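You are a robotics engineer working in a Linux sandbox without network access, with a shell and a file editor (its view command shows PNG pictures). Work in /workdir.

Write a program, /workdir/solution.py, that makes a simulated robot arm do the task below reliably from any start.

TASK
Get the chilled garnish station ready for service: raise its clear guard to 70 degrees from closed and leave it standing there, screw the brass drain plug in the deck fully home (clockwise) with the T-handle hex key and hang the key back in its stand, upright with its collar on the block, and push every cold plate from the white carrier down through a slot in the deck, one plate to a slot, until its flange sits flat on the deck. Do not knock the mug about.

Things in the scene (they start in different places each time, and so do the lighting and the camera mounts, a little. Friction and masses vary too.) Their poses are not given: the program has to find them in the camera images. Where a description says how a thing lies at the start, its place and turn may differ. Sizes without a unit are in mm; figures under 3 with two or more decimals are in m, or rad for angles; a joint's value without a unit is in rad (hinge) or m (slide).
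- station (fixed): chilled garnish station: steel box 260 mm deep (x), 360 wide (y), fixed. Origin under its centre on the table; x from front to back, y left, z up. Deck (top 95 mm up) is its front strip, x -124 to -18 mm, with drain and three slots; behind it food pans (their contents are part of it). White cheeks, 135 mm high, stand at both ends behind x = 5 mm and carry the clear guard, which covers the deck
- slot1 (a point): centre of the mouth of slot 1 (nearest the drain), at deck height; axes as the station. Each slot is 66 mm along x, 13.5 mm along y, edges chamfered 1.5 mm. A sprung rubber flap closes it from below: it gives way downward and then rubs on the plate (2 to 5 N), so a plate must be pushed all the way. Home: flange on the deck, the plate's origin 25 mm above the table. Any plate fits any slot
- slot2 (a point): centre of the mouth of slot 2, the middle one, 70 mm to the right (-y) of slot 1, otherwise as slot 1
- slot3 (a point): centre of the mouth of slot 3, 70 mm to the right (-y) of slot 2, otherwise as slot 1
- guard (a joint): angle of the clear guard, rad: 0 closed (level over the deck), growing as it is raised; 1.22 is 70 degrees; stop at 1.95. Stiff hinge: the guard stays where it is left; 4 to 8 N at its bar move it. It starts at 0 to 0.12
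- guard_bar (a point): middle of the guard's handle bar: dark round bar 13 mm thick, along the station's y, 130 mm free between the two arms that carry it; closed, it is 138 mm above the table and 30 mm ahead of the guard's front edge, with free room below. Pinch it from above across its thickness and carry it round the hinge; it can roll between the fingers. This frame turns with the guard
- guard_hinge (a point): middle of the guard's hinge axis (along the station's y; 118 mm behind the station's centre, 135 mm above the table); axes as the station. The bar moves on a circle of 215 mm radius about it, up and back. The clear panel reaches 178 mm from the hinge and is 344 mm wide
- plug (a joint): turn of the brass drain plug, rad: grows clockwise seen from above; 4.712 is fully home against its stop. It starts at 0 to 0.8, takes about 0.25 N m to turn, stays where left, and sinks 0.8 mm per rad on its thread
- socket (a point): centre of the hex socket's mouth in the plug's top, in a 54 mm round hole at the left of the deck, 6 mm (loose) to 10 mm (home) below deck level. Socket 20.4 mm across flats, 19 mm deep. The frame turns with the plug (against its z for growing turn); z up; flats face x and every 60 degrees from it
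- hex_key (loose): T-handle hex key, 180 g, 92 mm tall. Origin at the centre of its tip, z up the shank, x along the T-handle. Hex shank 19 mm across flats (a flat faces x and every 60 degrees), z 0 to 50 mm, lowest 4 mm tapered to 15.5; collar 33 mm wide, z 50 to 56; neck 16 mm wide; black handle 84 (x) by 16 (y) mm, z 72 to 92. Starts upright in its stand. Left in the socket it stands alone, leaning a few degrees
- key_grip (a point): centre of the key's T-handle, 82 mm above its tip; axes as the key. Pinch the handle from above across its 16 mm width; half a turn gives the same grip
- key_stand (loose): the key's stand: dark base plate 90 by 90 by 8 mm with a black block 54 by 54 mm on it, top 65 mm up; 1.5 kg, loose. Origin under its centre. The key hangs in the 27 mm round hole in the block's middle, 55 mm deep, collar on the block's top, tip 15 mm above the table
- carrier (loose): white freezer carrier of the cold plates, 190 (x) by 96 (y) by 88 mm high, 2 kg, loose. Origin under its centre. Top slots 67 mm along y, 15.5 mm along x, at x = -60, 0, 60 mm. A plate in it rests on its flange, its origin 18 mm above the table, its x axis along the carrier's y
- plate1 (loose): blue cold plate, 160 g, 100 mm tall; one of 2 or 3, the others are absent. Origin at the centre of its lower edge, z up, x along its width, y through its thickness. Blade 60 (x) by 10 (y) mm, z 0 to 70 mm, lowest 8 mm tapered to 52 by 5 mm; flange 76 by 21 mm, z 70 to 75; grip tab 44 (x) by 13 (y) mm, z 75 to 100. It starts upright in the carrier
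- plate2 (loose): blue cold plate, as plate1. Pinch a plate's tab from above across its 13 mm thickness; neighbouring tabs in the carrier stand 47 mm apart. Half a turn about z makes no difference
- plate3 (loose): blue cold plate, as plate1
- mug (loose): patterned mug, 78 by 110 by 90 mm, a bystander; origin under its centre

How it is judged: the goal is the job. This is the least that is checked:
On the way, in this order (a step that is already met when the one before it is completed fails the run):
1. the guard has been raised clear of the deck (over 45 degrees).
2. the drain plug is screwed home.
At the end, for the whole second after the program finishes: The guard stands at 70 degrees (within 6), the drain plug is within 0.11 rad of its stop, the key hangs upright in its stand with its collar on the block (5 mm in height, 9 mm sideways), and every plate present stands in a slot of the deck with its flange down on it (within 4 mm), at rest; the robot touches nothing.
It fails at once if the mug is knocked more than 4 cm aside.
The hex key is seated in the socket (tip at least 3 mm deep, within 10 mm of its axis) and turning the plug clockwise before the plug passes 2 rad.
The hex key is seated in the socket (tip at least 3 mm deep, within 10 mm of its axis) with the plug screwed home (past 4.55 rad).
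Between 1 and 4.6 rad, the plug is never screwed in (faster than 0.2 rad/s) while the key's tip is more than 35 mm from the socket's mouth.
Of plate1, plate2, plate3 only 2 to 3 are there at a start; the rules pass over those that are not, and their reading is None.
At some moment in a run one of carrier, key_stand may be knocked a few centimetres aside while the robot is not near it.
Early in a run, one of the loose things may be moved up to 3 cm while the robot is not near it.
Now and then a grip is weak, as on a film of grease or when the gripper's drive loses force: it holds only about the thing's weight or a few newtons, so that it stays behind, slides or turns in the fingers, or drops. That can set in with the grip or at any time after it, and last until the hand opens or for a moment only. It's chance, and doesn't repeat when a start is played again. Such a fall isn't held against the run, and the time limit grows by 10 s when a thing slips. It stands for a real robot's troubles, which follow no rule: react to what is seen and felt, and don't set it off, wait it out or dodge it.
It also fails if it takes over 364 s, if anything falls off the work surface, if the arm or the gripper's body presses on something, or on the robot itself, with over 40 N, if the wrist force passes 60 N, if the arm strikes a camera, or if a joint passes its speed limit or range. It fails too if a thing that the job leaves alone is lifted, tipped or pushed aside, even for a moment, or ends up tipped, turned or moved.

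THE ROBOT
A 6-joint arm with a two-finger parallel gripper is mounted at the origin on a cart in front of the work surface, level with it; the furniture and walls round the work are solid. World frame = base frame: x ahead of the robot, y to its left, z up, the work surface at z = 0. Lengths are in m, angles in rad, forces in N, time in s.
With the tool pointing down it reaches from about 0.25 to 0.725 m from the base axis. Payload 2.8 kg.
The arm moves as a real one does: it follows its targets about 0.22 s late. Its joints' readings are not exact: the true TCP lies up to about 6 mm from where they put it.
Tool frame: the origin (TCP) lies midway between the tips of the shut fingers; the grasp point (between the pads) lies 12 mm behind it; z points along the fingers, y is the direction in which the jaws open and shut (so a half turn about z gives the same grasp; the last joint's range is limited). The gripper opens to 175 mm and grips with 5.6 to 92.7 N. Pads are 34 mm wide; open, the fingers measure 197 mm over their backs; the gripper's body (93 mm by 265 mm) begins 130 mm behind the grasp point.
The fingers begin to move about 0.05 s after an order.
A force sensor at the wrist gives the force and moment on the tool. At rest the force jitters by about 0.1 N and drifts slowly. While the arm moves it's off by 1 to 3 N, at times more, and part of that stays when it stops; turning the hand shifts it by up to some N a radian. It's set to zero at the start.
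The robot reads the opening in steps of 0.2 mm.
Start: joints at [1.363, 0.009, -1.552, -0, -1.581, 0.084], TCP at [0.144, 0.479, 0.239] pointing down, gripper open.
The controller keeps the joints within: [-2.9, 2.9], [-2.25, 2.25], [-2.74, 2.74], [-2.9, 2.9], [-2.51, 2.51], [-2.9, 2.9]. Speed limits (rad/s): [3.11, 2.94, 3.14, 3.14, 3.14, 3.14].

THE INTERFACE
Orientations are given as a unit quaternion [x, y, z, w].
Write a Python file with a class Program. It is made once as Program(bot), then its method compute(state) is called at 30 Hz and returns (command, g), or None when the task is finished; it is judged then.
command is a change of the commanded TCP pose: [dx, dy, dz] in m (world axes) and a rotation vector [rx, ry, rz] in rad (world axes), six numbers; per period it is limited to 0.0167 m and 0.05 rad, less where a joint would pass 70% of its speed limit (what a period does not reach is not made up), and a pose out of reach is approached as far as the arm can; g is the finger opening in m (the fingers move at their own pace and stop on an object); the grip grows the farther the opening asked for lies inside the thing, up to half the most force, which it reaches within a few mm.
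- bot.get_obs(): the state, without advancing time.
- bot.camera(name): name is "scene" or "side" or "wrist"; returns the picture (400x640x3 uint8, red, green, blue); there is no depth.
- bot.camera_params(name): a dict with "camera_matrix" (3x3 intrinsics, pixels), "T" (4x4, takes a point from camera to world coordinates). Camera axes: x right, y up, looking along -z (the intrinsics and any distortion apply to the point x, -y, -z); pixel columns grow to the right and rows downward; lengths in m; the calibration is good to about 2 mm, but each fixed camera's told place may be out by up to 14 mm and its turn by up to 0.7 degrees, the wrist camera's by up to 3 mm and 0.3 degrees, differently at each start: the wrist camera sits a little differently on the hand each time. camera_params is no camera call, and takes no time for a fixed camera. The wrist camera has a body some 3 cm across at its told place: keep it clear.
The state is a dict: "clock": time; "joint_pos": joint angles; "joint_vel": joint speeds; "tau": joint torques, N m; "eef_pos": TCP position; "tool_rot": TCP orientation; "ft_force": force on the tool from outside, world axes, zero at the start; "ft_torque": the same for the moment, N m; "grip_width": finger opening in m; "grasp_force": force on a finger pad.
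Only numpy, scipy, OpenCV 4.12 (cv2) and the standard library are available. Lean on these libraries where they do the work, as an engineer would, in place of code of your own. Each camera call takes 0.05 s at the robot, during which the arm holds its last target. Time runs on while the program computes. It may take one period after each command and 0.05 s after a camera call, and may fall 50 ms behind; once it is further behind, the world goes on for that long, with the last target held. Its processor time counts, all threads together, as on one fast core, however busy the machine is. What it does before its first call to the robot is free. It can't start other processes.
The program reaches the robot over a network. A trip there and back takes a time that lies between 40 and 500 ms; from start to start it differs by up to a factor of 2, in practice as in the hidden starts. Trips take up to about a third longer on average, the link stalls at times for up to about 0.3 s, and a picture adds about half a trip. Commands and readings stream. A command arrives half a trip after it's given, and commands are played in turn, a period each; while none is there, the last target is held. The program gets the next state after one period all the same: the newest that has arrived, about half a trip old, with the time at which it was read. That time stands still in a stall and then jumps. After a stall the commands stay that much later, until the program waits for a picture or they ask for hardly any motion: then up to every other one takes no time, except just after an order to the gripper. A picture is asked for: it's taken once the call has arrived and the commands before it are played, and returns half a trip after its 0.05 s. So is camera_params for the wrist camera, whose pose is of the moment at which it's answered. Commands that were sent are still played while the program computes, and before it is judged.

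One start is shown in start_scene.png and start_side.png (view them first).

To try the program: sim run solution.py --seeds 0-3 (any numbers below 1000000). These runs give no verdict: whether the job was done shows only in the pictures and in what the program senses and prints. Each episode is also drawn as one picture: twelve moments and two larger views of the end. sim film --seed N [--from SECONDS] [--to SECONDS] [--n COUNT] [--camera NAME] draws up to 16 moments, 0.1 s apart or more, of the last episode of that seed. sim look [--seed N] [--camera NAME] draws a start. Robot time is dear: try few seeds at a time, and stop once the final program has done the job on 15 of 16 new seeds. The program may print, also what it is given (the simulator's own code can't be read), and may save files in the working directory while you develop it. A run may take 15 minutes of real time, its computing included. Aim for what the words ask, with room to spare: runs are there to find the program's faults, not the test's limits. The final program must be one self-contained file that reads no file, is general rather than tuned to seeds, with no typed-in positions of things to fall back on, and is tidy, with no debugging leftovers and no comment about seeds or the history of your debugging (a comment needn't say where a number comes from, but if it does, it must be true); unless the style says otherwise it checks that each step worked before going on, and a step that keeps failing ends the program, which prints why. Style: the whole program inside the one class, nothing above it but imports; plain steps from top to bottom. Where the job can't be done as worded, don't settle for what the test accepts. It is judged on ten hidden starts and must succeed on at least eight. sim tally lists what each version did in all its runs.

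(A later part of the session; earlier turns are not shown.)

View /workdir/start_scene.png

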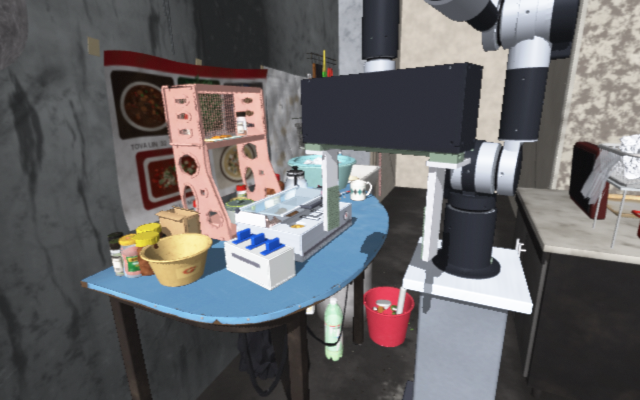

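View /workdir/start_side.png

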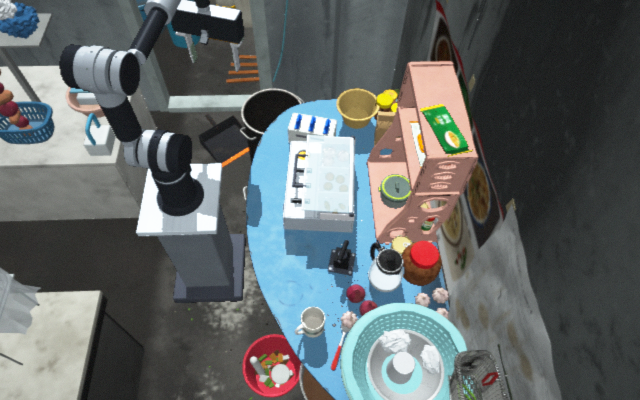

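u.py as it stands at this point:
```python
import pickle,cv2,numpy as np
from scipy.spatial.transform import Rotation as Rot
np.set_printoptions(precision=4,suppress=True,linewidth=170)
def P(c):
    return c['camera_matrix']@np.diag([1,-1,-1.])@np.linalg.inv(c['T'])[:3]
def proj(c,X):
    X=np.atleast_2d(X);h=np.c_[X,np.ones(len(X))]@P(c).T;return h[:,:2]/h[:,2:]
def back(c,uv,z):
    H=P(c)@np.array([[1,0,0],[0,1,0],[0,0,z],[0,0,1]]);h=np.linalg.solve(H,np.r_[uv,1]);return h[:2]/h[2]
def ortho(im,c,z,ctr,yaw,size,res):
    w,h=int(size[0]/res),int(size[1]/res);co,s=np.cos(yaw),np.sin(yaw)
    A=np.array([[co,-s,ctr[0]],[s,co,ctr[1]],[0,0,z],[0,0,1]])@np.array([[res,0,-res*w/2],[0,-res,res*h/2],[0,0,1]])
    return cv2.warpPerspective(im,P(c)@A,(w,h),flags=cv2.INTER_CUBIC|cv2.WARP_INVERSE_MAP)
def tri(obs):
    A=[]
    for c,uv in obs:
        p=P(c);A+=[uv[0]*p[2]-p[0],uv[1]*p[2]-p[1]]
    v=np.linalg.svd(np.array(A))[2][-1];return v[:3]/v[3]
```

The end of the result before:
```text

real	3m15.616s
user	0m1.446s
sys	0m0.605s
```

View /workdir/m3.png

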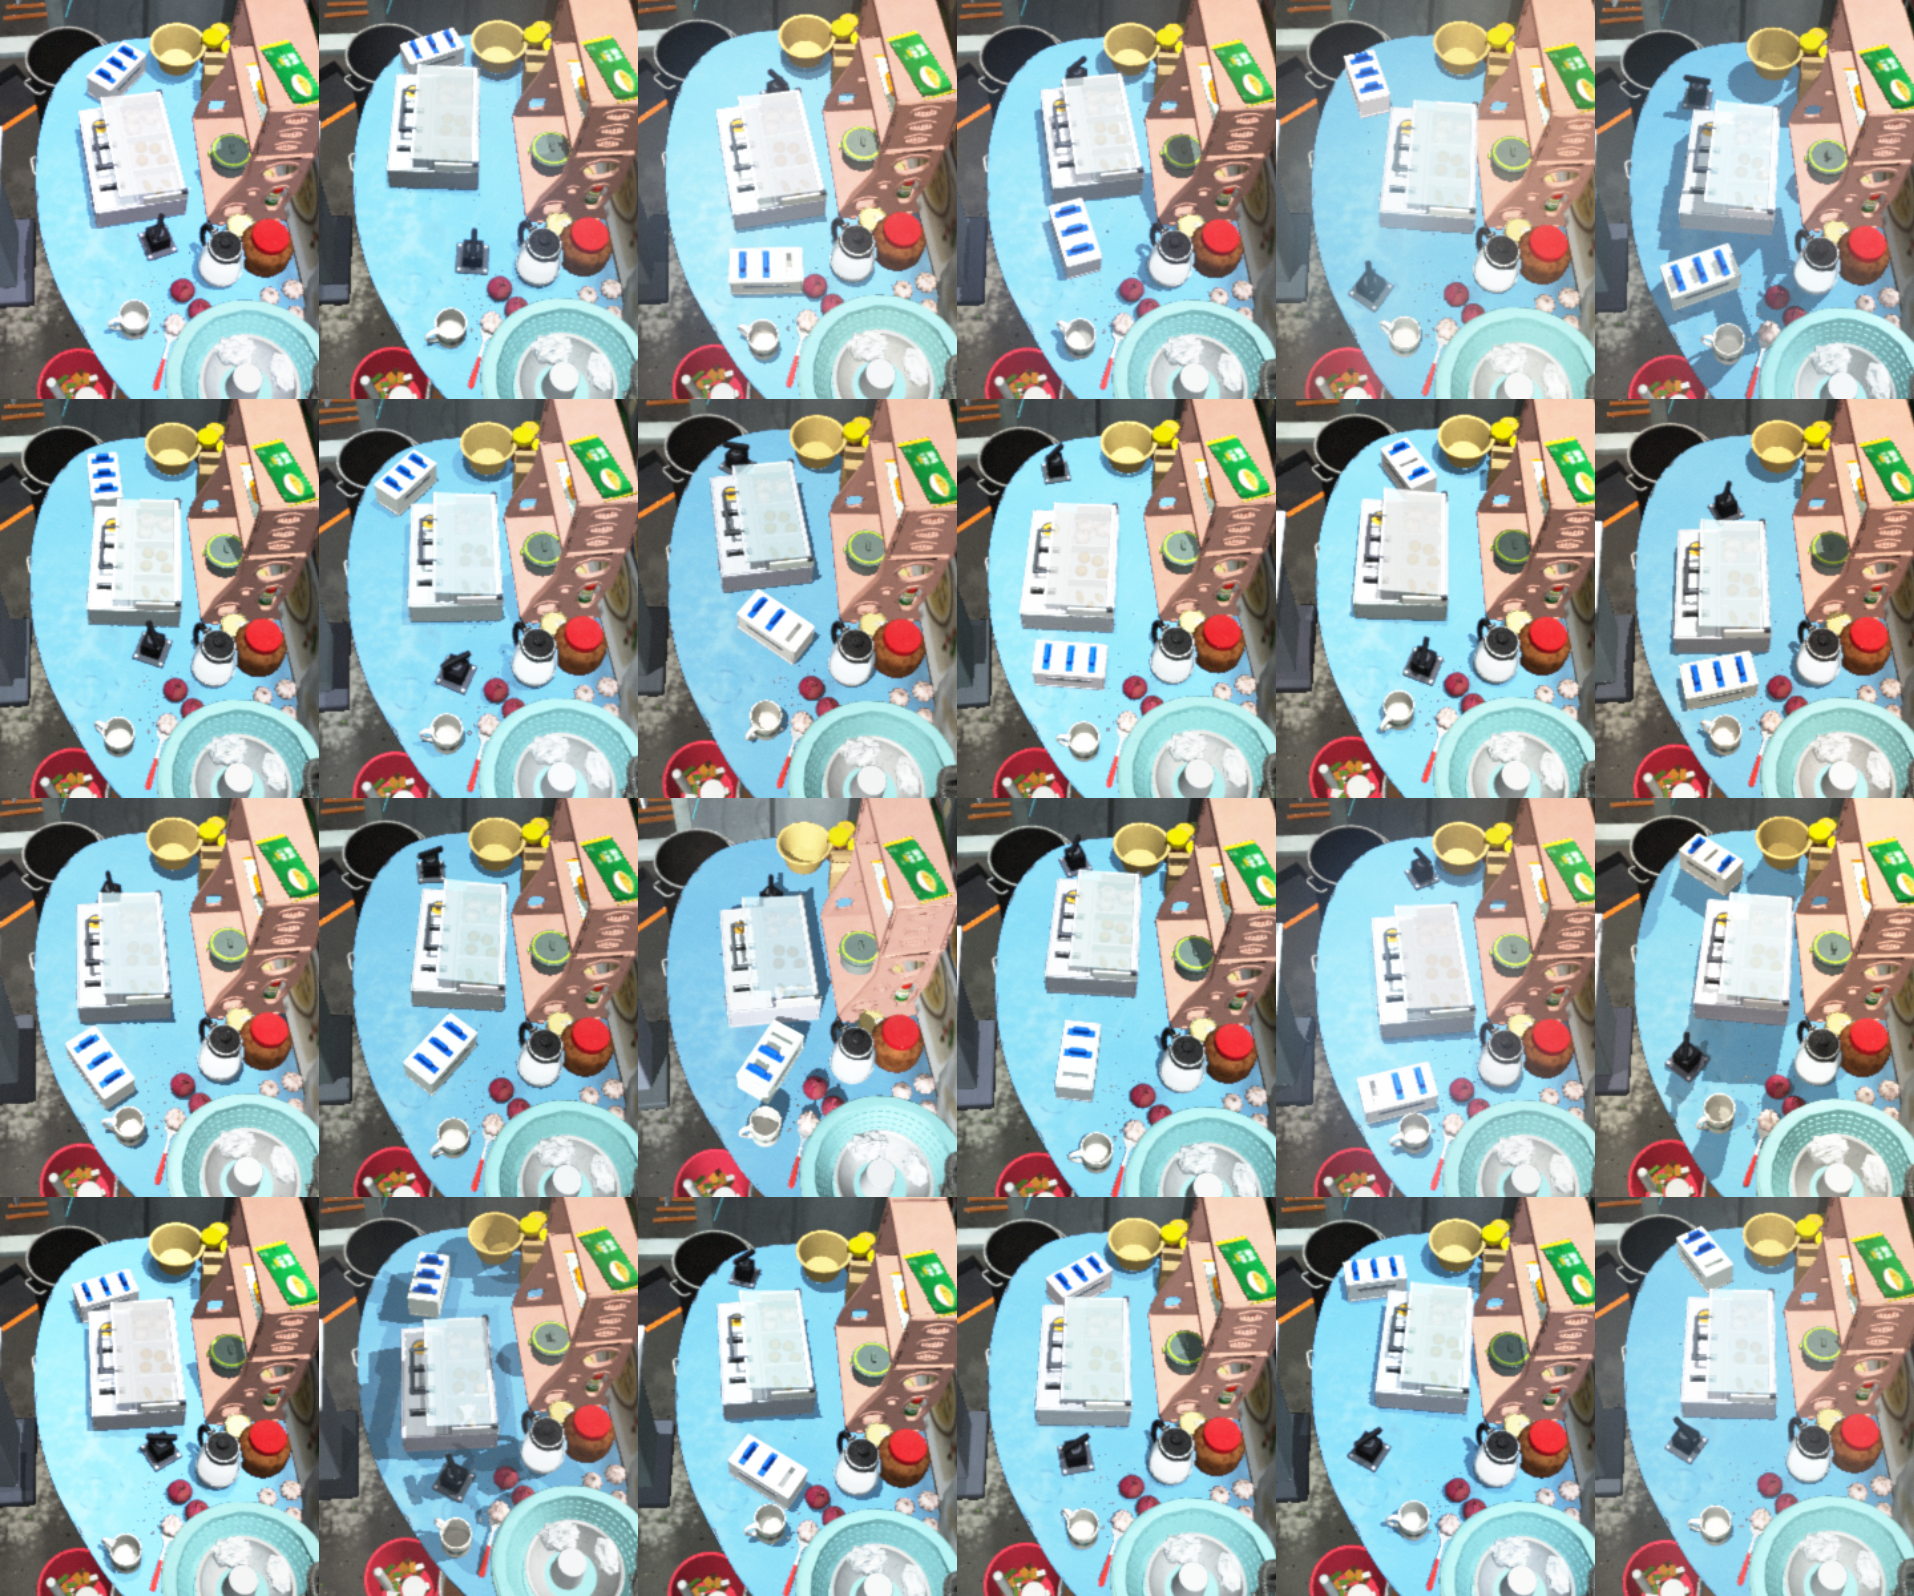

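```bash
cd /workdir; python3 -c "
from u import *
l,s=pickle.load(open('d/p1.pkl','rb'))
W=[x for x in s if x[0]=='wrist']
a=lambda u,v,dx,dy:np.array([u-dx,v-dy])/1.5
print('barL',tri([(W[2][2],a(1627,212,960,0)),(W[3][2],a(297,815,0,600)),(W[5][2],a(252,1332,0,1200)),(W[6][2],a(1497,1303,960,1200))]))
print('barR',tri([(W[2][2],a(1829,245,960,0)),(W[3][2],a(502,842,0,600)),(W[5][2],a(507,1370,0,1200)),(W[6][2],a(1472,1519,960,1200))]))
S=[x for x in s if x[0]=='side'][0];C=[x for x in s if x[0]=='scene'][3]
for p,q in (((803,103),(388,162)),((848,288),(527,140)),((730,305),(462,445))): print('shelf',tri([(S[2],np.array(p)/2),(C[2],np.array(q)/2)]))
print('kettle',back(S[2],(392,247),.2),'mug',back(S[2],(324,317),.09),'bowl',back(S[2],(351,98),.1))
o=[]
for i in (3,4,5):
    x=ortho(W[i][1],W[i][2],.097,(.45,-.25),0,(.2,.2),.00033)[...,::-1]
    o.append((255*(x/255)**.5).astype('u1'))
cv2.imwrite('m1.png',np.hstack(o))
"
```

View /workdir/m1.png

```text
barL [0.4431 0.113  0.1536]
barR [ 0.4246 -0.0244  0.157 ]
shelf [0.8272 0.1282 0.5391]
shelf [ 0.8108 -0.2842  0.5931]
shelf [0.7382 0.1098 0.0546]
kettle [ 0.7485 -0.3904] mug [ 0.5093 -0.5644] bowl [0.7124 0.3711]
```

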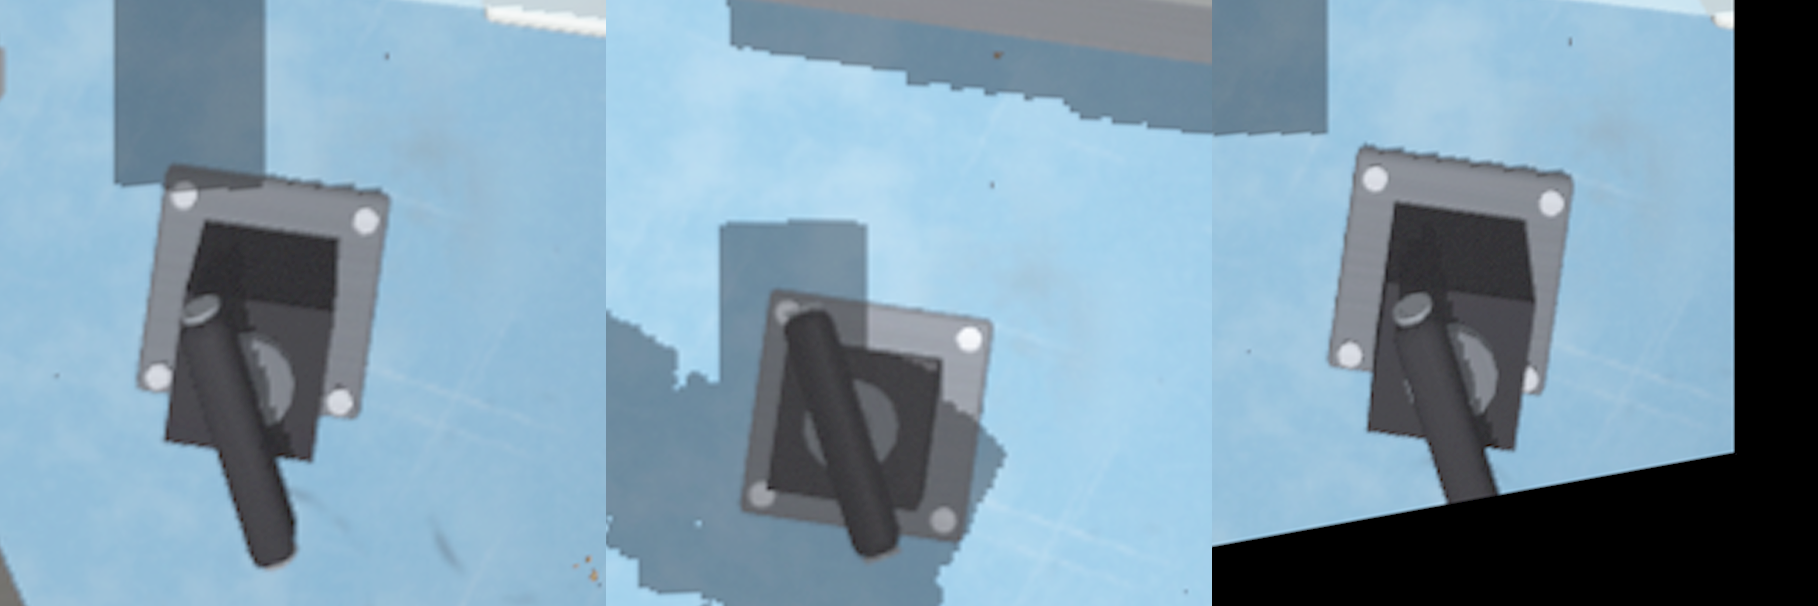

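```bash
cd /workdir; cat > probe2.py <<'E'
import numpy as np, cv2, pickle, time
from scipy.spatial.transform import Rotation as Rot
np.set_printoptions(precision=4,suppress=True,linewidth=160)
D=Rot.from_rotvec([np.pi,0,0])
def rot(q): return Rot.from_rotvec([q[4],q[5],0])*Rot.from_rotvec([0,0,q[3]])*D
def pose(p,psi,tilt=0,dirn=None):
    d=psi if dirn is None else dirn
    return np.r_[p,psi,tilt*np.sin(d),-tilt*np.cos(d)]
class Program:
    def __init__(s,bot):
        s.bot=bot; s.gen=s.run(); s.log=[]; s.shots=[]; s.tag=''
    def compute(s,st):
        s.st=st; s.log.append(dict(st,q=getattr(s,'q',np.zeros(6)),tag=s.tag,g=getattr(s,'g',0)))
        r=next(s.gen,None)
        if r is None: pickle.dump((s.log,s.shots),open('d/p2.pkl','wb'))
        return r
    def step(s,q):
        c=np.r_[q[:3]-s.q[:3],(rot(q)*rot(s.q).inv()).as_rotvec()]; s.q=q.copy(); return c,s.g
    def move(s,q,v=0.25,w=1.0):
        q0=s.q; d=q-q0
        n=int(max(np.linalg.norm(d[:3])/v,np.linalg.norm(d[3:])/w)*30*1.5)+3
        for u in (1-np.cos(np.linspace(0,np.pi,n+1)))[1:]/2: yield s.step(q0+u*d)
    def wait(s,t):
        for i in range(int(t*30)): yield np.zeros(6),s.g
    def shot(s,n='wrist'):
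        yield from s.wait(.7)
        im=s.bot.camera(n); c=s.bot.camera_params(n); o=s.bot.get_obs()
        s.shots.append((n,im,c,o))
    def run(s):
        st=s.st; R=Rot.from_quat(st['tool_rot']).as_matrix()
        s.q=np.r_[st['eef_pos'],np.arctan2(R[1,0],R[0,0]),0,0]; s.g=0.1
        yaw=np.radians(-7.9); Rs=Rot.from_rotvec([0,0,yaw])
        bar=np.array([.4338,.0443,.155]); a0=np.arcsin((.155+.002-.135)/.215)
        arc=lambda a: bar+Rs.apply([-.215*(np.cos(a)-np.cos(a0)),0,.215*(np.sin(a)-np.sin(a0))])
        S=lambda x,y,z: np.array([.526,.033,0])+Rs.apply([x,y,z])
        yield from s.move(pose(bar+[0,0,.08],yaw+np.pi/2))
        s.g=.05
        yield from s.shot()
        yield from s.move(pose(bar-[0,0,.014],yaw+np.pi/2),.1)
        s.tag='grip'
        s.g=.018; yield from s.wait(1)
        for g in (.014,.013,.012,.011,.010):
            s.g=g; yield from s.wait(.7); print(g,s.st['grip_width'],s.st['grasp_force'],s.st['ft_force'])
        yield from s.shot()
        s.tag='arc'; off=np.zeros(3)
        for u in np.linspace(0,1,240):
            a=a0+(1.235-a0)*u; lean=.35*u
            rad=Rs.apply([-np.cos(a),0,np.sin(a)]); f=s.st['ft_force']@rad
            off+=rad*np.clip(np.sign(f)*max(abs(f)-3,0)*0.00001,-.0002,.0002)
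            q=pose(arc(a)+off,yaw+np.pi/2,lean,yaw); q[:3]+=rot(q).apply([0,0,.014])
            yield s.step(q)
        print('off',off)
        yield from s.shot(); yield from s.shot('side'); yield from s.shot('scene')
        s.tag='rel'; s.g=.05; yield from s.wait(.8)
        q=s.q.copy(); q[:3]-=rot(q).apply([0,0,.05]); yield from s.move(q)
        yield from s.shot()
        yield from s.move(pose(S(-.13,0,.38),yaw+np.pi/2)); s.g=.175
        yield from s.shot()
        for psi in (1.5,0,-1.5):
            yield from s.move(pose(S(-.135,0,.17),yaw+psi)); yield from s.shot()
        yield from s.move(pose(S(-.1,.11,.17),yaw,.26)); yield from s.shot()
        s.g=0
        yield from s.move(pose(S(-.071,-.145,.17),yaw,0)); yield from s.shot()
        yield from s.move(pose(S(-.071,-.145,.105),yaw,0)); yield from s.wait(1)
        s.tag='touch'; f0=s.st['ft_force']
        while s.q[2]>.08:
            yield s.step(s.q-[0,0,.001,0,0,0]); yield from s.wait(.7); f=s.st['ft_force']-f0
            print(s.q[2],s.st['eef_pos'],f)
            if f[2]>20: break
        s.tag='up'
        yield from s.move(s.q+[0,0,.08,0,0,0]); s.g=.1
        yield from s.move(pose([.42,-.245,.15],.35,.26)); yield from s.shot()
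        yield from s.move(pose([.40,-.27,.17],.35,0)); yield from s.shot()
        yield from s.move(pose([.38,0,.2],0,0))
        yield from s.move(pose([.42,.33,.17],.3,0)); yield from s.shot()
        yield from s.move(pose([.42,.33,.17],1.9,0.26)); yield from s.shot()
        yield from s.shot('side'); yield from s.shot('scene')
E
time sim run probe2.py --seeds 0
cat > plot.py <<'E'
import pickle,sys,numpy as np
np.set_printoptions(precision=4,suppress=True,linewidth=200)
l=pickle.load(open(sys.argv[1],'rb'))[0]
a,b,k=float(sys.argv[2]),float(sys.argv[3]),int(sys.argv[4])
f=lambda v,p=1:' '.join(f'{x:7.{p}f}' for x in v)
for s in [s for s in l if a<=s['clock']<=b][::k]:
    print(f"{s['clock']:6.2f} {s['tag'][:10]:10} cmd",f(s['q'][:3]*1e3),f"{np.degrees(s['q'][3]):6.1f}",'err',f((s['eef_pos']-s['q'][:3])*1e3),'F',f(s['ft_force']),'M',f(s['ft_torque'],2),f"w {s['grip_width']*1e3:5.1f} g {s['g']*1e3:5.1f} gf {s['grasp_force']:5.1f}")
E
python3 plot.py d/p2.pkl 5 24 10
python3 -c "
from u import *
l,s=pickle.load(open('d/p2.pkl','rb'))
w=[x[1][...,::-1] for x in s]
while len(w)%3: w.append(w[0]*0)
cv2.imwrite('m1.png',np.vstack([np.hstack(w[i:i+3]) for i in range(0,len(w),3)]))"
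```

View /workdir/m1.png

```text
seed 0: ran (75.47 s)
  peaks (forces smoothed over 0.04 s; joint_speed as a share of its limit): {'wrist_N': 30.59, 'joint_speed': 0.49}
  printed:
    0.014 0.014094 2.157725840806961 [ 3.5891 -1.0343 -3.9728]
    0.013 0.013122 2.94129878282547 [ 5.2047 -0.9186 -2.6722]
    0.012 0.012636000000000001 27.921277284622192 [ 5.1147  0.2023 -3.1691]
    0.011 0.012474 46.35049223899841 [ 5.3372  0.1602 -3.2408]
    0.01 0.012474 46.350587010383606 [ 5.5622 -0.0764 -3.2528]
    off [-0.0086  0.0012  0.0107]
    0.104 [ 0.4358 -0.1008  0.1043] [0.2674 0.1247 0.0698]
    0.103 [ 0.4358 -0.1008  0.1033] [ 0.1936  0.2171 -0.2022]
    0.102 [ 0.4358 -0.1008  0.1023] [ 0.3177 -0.1692 -0.0199]
    0.10099999999999999 [ 0.4358 -0.1008  0.1013] [0.1494 0.2    0.3006]
    0.09999999999999999 [ 0.4358 -0.1008  0.1003] [ 0.339 -0.049  0.134]
    0.09899999999999999 [ 0.4358 -0.1008  0.0993] [ 0.0876 -0.0434  0.0697]
    0.09799999999999999 [ 0.4358 -0.1008  0.0983] [ 0.1881  0.2547 -0.2946]
    0.09699999999999999 [ 0.4358 -0.1008  0.0973] [ 0.147  -0.3324 -0.32  ]
    0.09599999999999999 [ 0.4358 -0.1008  0.0963] [ 0.2993 -0.0999 -0.087 ]
    0.09499999999999999 [ 0.4358 -0.1008  0.0953] [ 0.0512 -0.0476 -0.287 ]
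    0.09399999999999999 [ 0.4358 -0.1008  0.0943] [ 0.2169 -0.1234  0.0765]
    0.09299999999999999 [ 0.4358 -0.1008  0.0933] [ 0.2747  0.0567 -0.1606]
    0.09199999999999998 [ 0.4358 -0.1008  0.0923] [-0.0338 -0.1265 -0.0617]
    0.09099999999999998 [ 0.4358 -0.1008  0.0922] [-2.0014  0.7105  9.2448]
    0.08999999999999998 [ 0.4359 -0.1008  0.0922] [-4.064   2.2176 19.7522]
    0.08899999999999998 [ 0.4359 -0.1008  0.0921] [-6.4866  3.4232 29.138 ]
seed 0 drawn, picture: /workdir/pics/film_2_0.png
1 run
  5.02            cmd   433.8    44.3   208.6   82.1 err     1.5     0.4    26.3 F    -0.6     0.1     0.5 M    0.02    0.03   -0.00 w  50.1 g  50.0 gf   0.0
  5.34            cmd   433.8    44.3   176.6   82.1 err     0.4     0.2    41.3 F    -0.6     0.2     0.4 M    0.02    0.04    0.01 w  50.1 g  50.0 gf   0.0
  5.67            cmd   433.8    44.3   150.0   82.1 err     0.2     0.1    41.4 F     0.0     0.2     0.7 M    0.01    0.02   -0.00 w  50.1 g  50.0 gf   0.0
  5.97 grip       cmd   433.8    44.3   141.0   82.1 err     0.0     0.1    23.1 F    -0.1     0.0     0.6 M    0.01    0.03    0.00 w  50.1 g  18.0 gf   0.0
  6.33 grip       cmd   433.8    44.3   141.0   82.1 err    -0.0     0.1     3.0 F    -0.7     0.1    -0.2 M    0.02    0.04   -0.00 w  45.8 g  18.0 gf   0.0
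  6.67 grip       cmd   433.8    44.3   141.0   82.1 err     0.2     0.1     0.6 F    -0.6     0.1     0.1 M    0.01    0.04    0.01 w  18.0 g  18.0 gf   0.0
  7.01 grip       cmd   433.8    44.3   141.0   82.1 err     0.1     0.1     0.3 F    -0.7     0.2     0.2 M    0.02    0.04    0.00 w  18.0 g  14.0 gf   0.0
  7.34 grip       cmd   433.8    44.3   141.0   82.1 err     0.7     0.0     0.3 F     2.7    -0.6    -1.7 M   -0.16   -0.66   -0.01 w  15.1 g  14.0 gf   1.1
  7.68 grip       cmd   433.8    44.3   141.0   82.1 err     1.2    -0.0     0.3 F     3.6    -1.0    -4.0 M   -0.32   -1.09   -0.03 w  14.1 g  14.0 gf   2.2
  7.99 grip       cmd   433.8    44.3   141.0   82.1 err     1.5    -0.1     0.3 F     4.5    -1.4    -4.4 M   -0.38   -1.35   -0.05 w  13.6 g  13.0 gf   2.6
  8.35 grip       cmd   433.8    44.3   141.0   82.1 err     1.7    -0.1     0.3 F     5.2    -1.2    -2.4 M   -0.36   -1.53   -0.05 w  13.1 g  13.0 gf   2.9
  8.67 grip       cmd   433.8    44.3   141.0   82.1 err     1.7    -0.1     0.3 F     5.2    -1.3    -2.7 M   -0.35   -1.53   -0.05 w  13.1 g  12.0 gf   2.9
  9.00 grip       cmd   433.8    44.3   141.0   82.1 err     1.8    -0.1     0.3 F     5.1     0.3    -3.1 M    0.03   -1.45   -0.12 w  12.6 g  12.0 gf  27.9
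  9.33 grip       cmd   433.8    44.3   141.0   82.1 err     1.8    -0.1     0.3 F     5.1     0.3    -3.0 M    0.03   -1.45   -0.12 w  12.6 g  11.0 gf  27.9
  9.66 grip       cmd   433.8    44.3   141.0   82.1 err     1.8    -0.1     0.3 F     5.6    -0.0    -3.4 M   -0.00   -1.58   -0.13 w  12.5 g  11.0 gf  46.4
 10.02 grip       cmd   433.8    44.3   141.0   82.1 err     1.8    -0.1     0.3 F     5.4     0.1    -3.2 M   -0.01   -1.57   -0.14 w  12.5 g  10.0 gf  46.4
 10.34 grip       cmd   433.8    44.3   141.0   82.1 err     1.8    -0.1     0.3 F     5.6     0.1    -3.4 M   -0.02   -1.58   -0.14 w  12.5 g  10.0 gf  46.4
 10.68 grip       cmd   433.8    44.3   141.0   82.1 err     1.8    -0.1     0.3 F     5.5     0.2    -3.3 M   -0.02   -1.57   -0.14 w  12.5 g  10.0 gf  46.4
 11.01 grip       cmd   433.8    44.3   141.0   82.1 err     1.8    -0.1     0.3 F     5.6     0.1    -3.4 M   -0.00   -1.57   -0.15 w  12.5 g  10.0 gf  46.4
 11.94 arc        cmd   434.5    44.2   145.0   82.1 err     1.2    -0.0    -3.7 F     5.5     0.4    -3.3 M   -0.00   -1.57   -0.14 w  12.5 g  10.0 gf  46.4
 12.28 arc        cmd   436.4    43.9   155.1   82.1 err    -0.8     0.2   -13.8 F     5.7    -0.1    -3.7 M   -0.00   -1.58   -0.14 w  12.5 g  10.0 gf  46.4
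 12.59 arc        cmd   438.9    43.6   165.0   82.1 err    -2.6     0.4   -17.7 F     6.2     6.4    -9.4 M    1.63   -1.16    0.06 w  12.5 g  10.0 gf  46.3
 12.93 arc        cmd   441.8    43.2   174.8   82.1 err    -4.3     0.6   -17.9 F     3.7     6.4    -9.3 M    1.86   -0.38    0.03 w  12.5 g  10.0 gf  46.4
 13.22 arc        cmd   444.9    42.8   184.6   82.1 err    -6.0     0.9   -19.4 F     0.8     7.2    -8.6 M    2.06    0.38    0.06 w  12.5 g  10.0 gf  46.3
 13.61 arc        cmd   448.4    42.3   194.2   82.1 err    -7.2     1.1   -17.9 F    -2.9     8.2    -8.0 M    2.27    1.41    0.08 w  12.5 g  10.0 gf  46.4
 13.89 arc        cmd   452.4    41.7   203.7   82.1 err    -9.1     1.3   -19.3 F    -5.3     8.9    -7.0 M    2.45    2.15    0.10 w  12.5 g  10.0 gf  46.4
 14.26 arc        cmd   456.6    41.1   213.1   82.1 err   -10.4     1.5   -18.9 F    -9.0     9.3    -5.8 M    2.65    3.16    0.14 w  12.5 g  10.0 gf  46.3
 14.57 arc        cmd   461.0    40.5   222.4   82.1 err   -11.8     1.7   -19.8 F   -12.2     9.8    -4.0 M    2.83    4.08    0.16 w  12.5 g  10.0 gf  46.3
 14.94 arc        cmd   465.5    39.9   231.7   82.1 err   -12.3     1.8   -18.7 F   -15.4    10.4    -2.0 M    2.98    4.88    0.19 w  12.5 g  10.0 gf  46.3
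 15.26 arc        cmd   470.2    39.2   240.9   82.1 err   -13.3     1.9   -19.3 F   -18.3    11.1     0.1 M    3.12    5.57    0.22 w  12.5 g  10.0 gf  46.3
 15.57 arc        cmd   475.3    38.5   249.9   82.1 err   -14.0     2.0   -19.6 F   -17.7    10.7     2.0 M    3.14    5.83    0.25 w  12.5 g  10.0 gf  46.3
 15.95 arc        cmd   480.7    37.8   258.8   82.1 err   -13.6     2.0   -18.1 F   -17.9    11.3     1.8 M    3.07    5.60    0.28 w  12.5 g  10.0 gf  46.4
 16.27 arc        cmd   486.5    37.0   267.4   82.1 err   -14.2     2.1   -18.0 F   -18.1    10.4     3.2 M    3.02    5.62    0.30 w  12.5 g  10.0 gf  46.3
 16.61 arc        cmd   492.7    36.1   275.7   82.1 err   -14.1     2.0   -16.8 F   -13.1    10.5    -0.2 M    2.91    4.25    0.37 w  12.3 g  10.0 gf  46.3
 16.93 arc        cmd   500.1    35.1   282.9   82.1 err   -14.9     2.1   -15.1 F    -2.8     8.8    -7.2 M    2.57    2.04    0.42 w  12.2 g  10.0 gf  46.9
 17.24 arc        cmd   508.0    34.0   289.6   82.1 err   -16.4     2.3   -14.0 F    -5.4     7.4    -4.5 M    2.18    2.44    0.35 w  12.0 g  10.0 gf  46.3
 17.58 arc        cmd   516.0    32.9   296.1   82.1 err   -17.7     2.6   -13.1 F   -10.8     6.0     0.5 M    1.68    3.54    0.18 w  11.8 g  10.0 gf  46.0
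 17.94 arc        cmd   524.0    31.8   302.7   82.1 err   -18.0     2.6   -12.2 F   -17.5     5.8     8.3 M    1.57    4.90    0.12 w  11.7 g  10.0 gf  46.8
 18.25 arc        cmd   531.8    30.7   309.6   82.1 err   -18.6     2.7   -12.4 F   -18.8     5.4    11.2 M    1.54    4.93    0.12 w  11.5 g  10.0 gf  46.8
 18.61 arc        cmd   539.9    29.6   316.2   82.1 err   -17.4     2.5   -11.3 F   -16.5     5.3    10.6 M    1.34    4.31    0.11 w  11.2 g  10.0 gf  45.9
 18.93 arc        cmd   548.5    28.4   322.1   82.1 err   -17.5     2.5   -10.8 F   -13.1     4.2     8.2 M    1.13    3.51    0.11 w  10.9 g  10.0 gf  35.5
 19.23 arc        cmd   557.5    27.1   327.2   82.1 err   -18.3     2.6   -10.2 F   -10.5     4.0     5.6 M    0.96    2.85    0.11 w  10.7 g  10.0 gf  25.9
 19.59 arc        cmd   566.8    25.8   331.5   82.1 err   -17.8     2.5    -8.6 F    -8.8     3.6     4.7 M    0.85    2.50    0.12 w  10.4 g  10.0 gf  17.0
 19.94 arc        cmd   571.6    25.2   333.5   82.1 err   -12.6     1.7    -5.3 F    -9.1     3.0     6.4 M    0.78    2.35    0.13 w  10.2 g  10.0 gf  11.1
 20.27 arc        cmd   571.6    25.2   333.5   82.1 err    -4.4     0.6    -1.5 F    -8.6     2.8     7.6 M    0.73    2.18    0.13 w  10.2 g  10.0 gf   7.6
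 21.17 arc        cmd   571.6    25.2   333.5   82.1 err    -3.1     0.4    -1.0 F    -8.4     2.8     7.1 M    0.72    2.16    0.11 w  10.2 g  10.0 gf   7.1
 21.50 arc        cmd   571.6    25.2   333.5   82.1 err    -3.1     0.4    -1.0 F    -8.4     2.8     7.0 M    0.71    2.15    0.12 w  10.2 g  10.0 gf   7.1
 22.15 arc        cmd   571.6    25.2   333.5   82.1 err    -3.1     0.4    -1.0 F    -8.5     2.9     7.1 M    0.71    2.15    0.13 w  10.2 g  10.0 gf   7.1
 22.62 arc        cmd   571.6    25.2   333.5   82.1 err    -3.1     0.4    -1.0 F    -8.3     2.8     7.2 M    0.69    2.16    0.14 w  10.2 g  10.0 gf   7.1
 23.32 rel        cmd   571.6    25.2   333.5   82.1 err    -3.1     0.4    -1.0 F    -8.5     2.8     7.1 M    0.72    2.15    0.12 w  10.2 g  50.0 gf   7.1
 23.68 rel        cmd   571.6    25.2   333.5   82.1 err    -1.4    -0.0    -0.9 F    -1.0    -0.1     0.1 M    0.11    0.72   -0.00 w  31.6 g  50.0 gf   0.0
 24.00 rel        cmd   571.6    25.2   333.5   82.1 err    -0.2    -0.1    -0.1 F    -0.8     0.1    -0.3 M    0.12    0.73    0.00 w  50.1 g  50.0 gf   0.0

real	3m36.490s
user	0m0.057s
sys	0m0.034s
```

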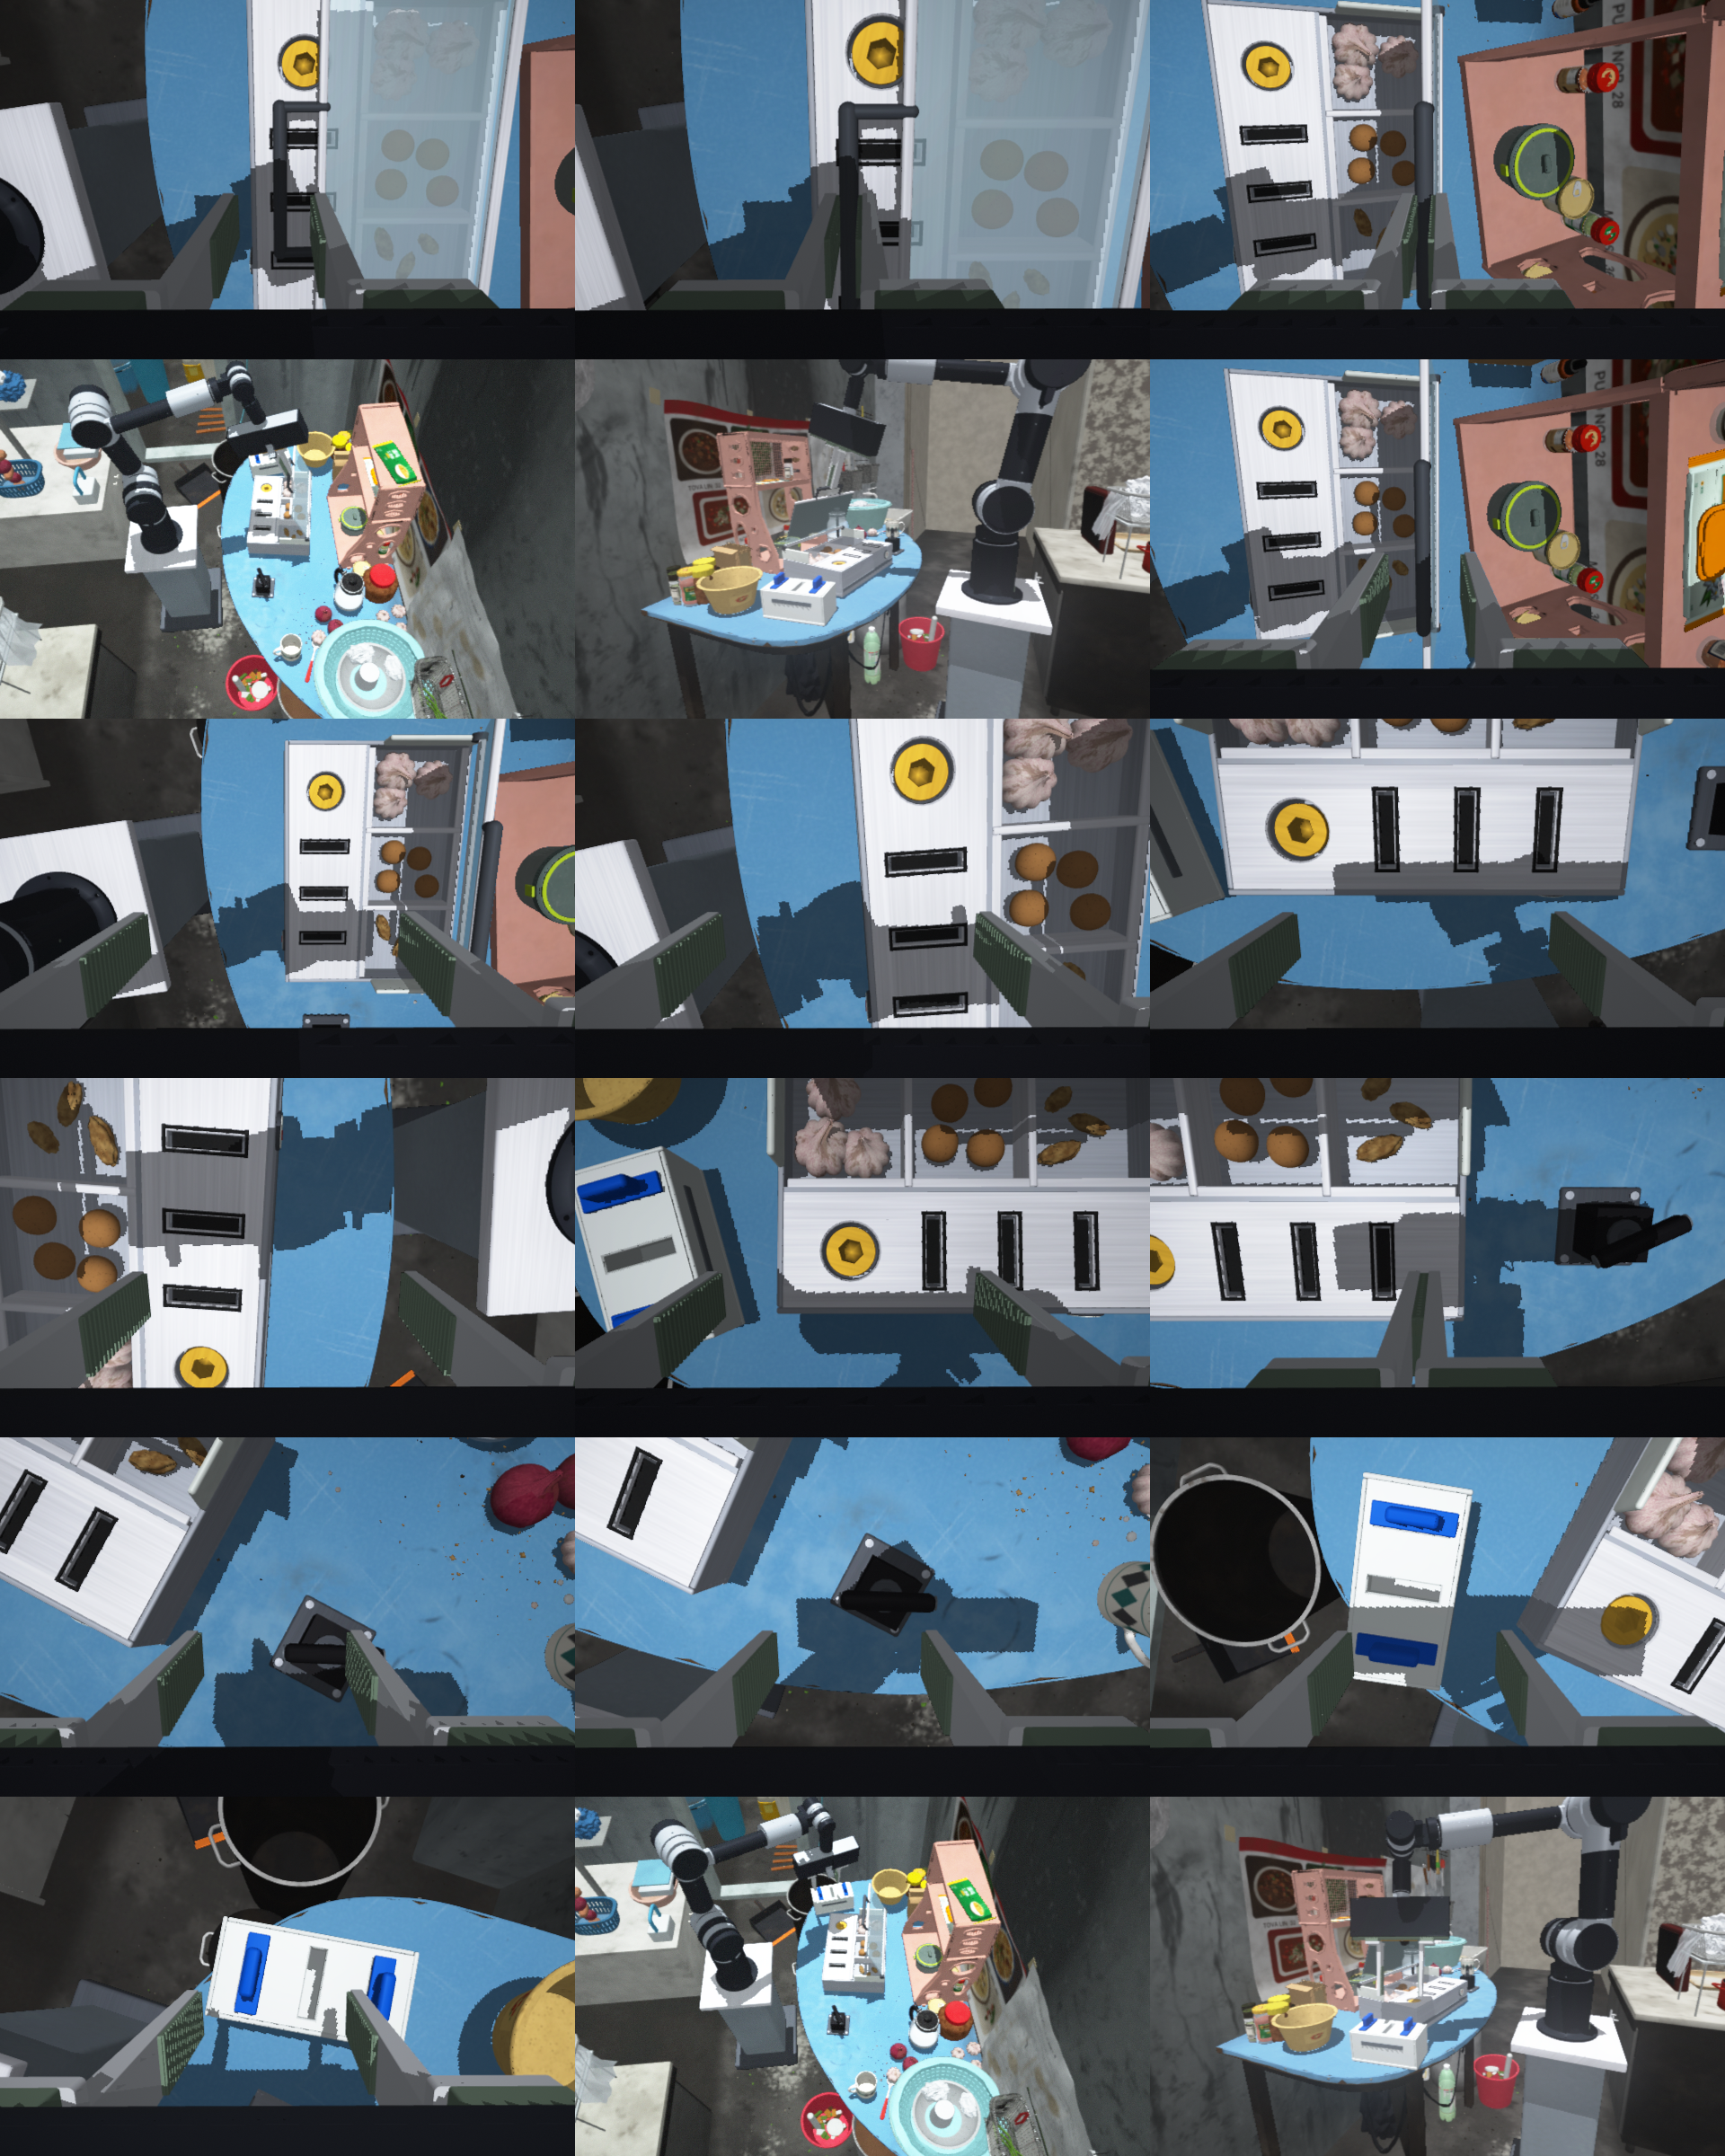

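```bash
cd /workdir; python3 -c "
from u import *
l,s=pickle.load(open('d/p2.pkl','rb'))
yaw=np.radians(-7.9);c=np.array([.526,.033])+Rot.from_rotvec([0,0,yaw]).apply([-.071,0,0])[:2]
a=ortho(s[8][1],s[8][2],.092,c,yaw-np.pi/2,(.38,.13),.0002)[...,::-1].copy()
for i in range(0,1900,50): cv2.line(a,(i,0),(i,20 if (i-950)%250 else 40),(0,0,255))
for i in range(25,650,50): cv2.line(a,(0,i),(20,i),(0,0,255))
b=[ortho(s[13][1],s[13][2],.094,(.452,-.255),0,(.126,.126),.0002),ortho(s[14][1],s[14][2],.09,(.52,.365),0.3,(.126,.126),.0002),ortho(s[10][1],s[10][2],.086,(.471,.15),yaw,(.063,.063),.0001)]
b[0]=(255*(b[0]/255)**.5).astype('u1')
b=np.hstack([cv2.resize(x,(630,630)) for x in b])[...,::-1]
cv2.imwrite('m1.png',np.vstack([a[:,:1890],b]))
l,s=pickle.load(open('d/p1.pkl','rb'))
S=[x for x in s if x[0]=='side'][0];C=[x for x in s if x[0]=='scene'][3]
print(tri([(S[2],np.array((785,493))/2),(C[2],np.array((585,333))/2)]))
"
```

View /workdir/m1.png

```text
[ 0.7526 -0.3765  0.1699]
```

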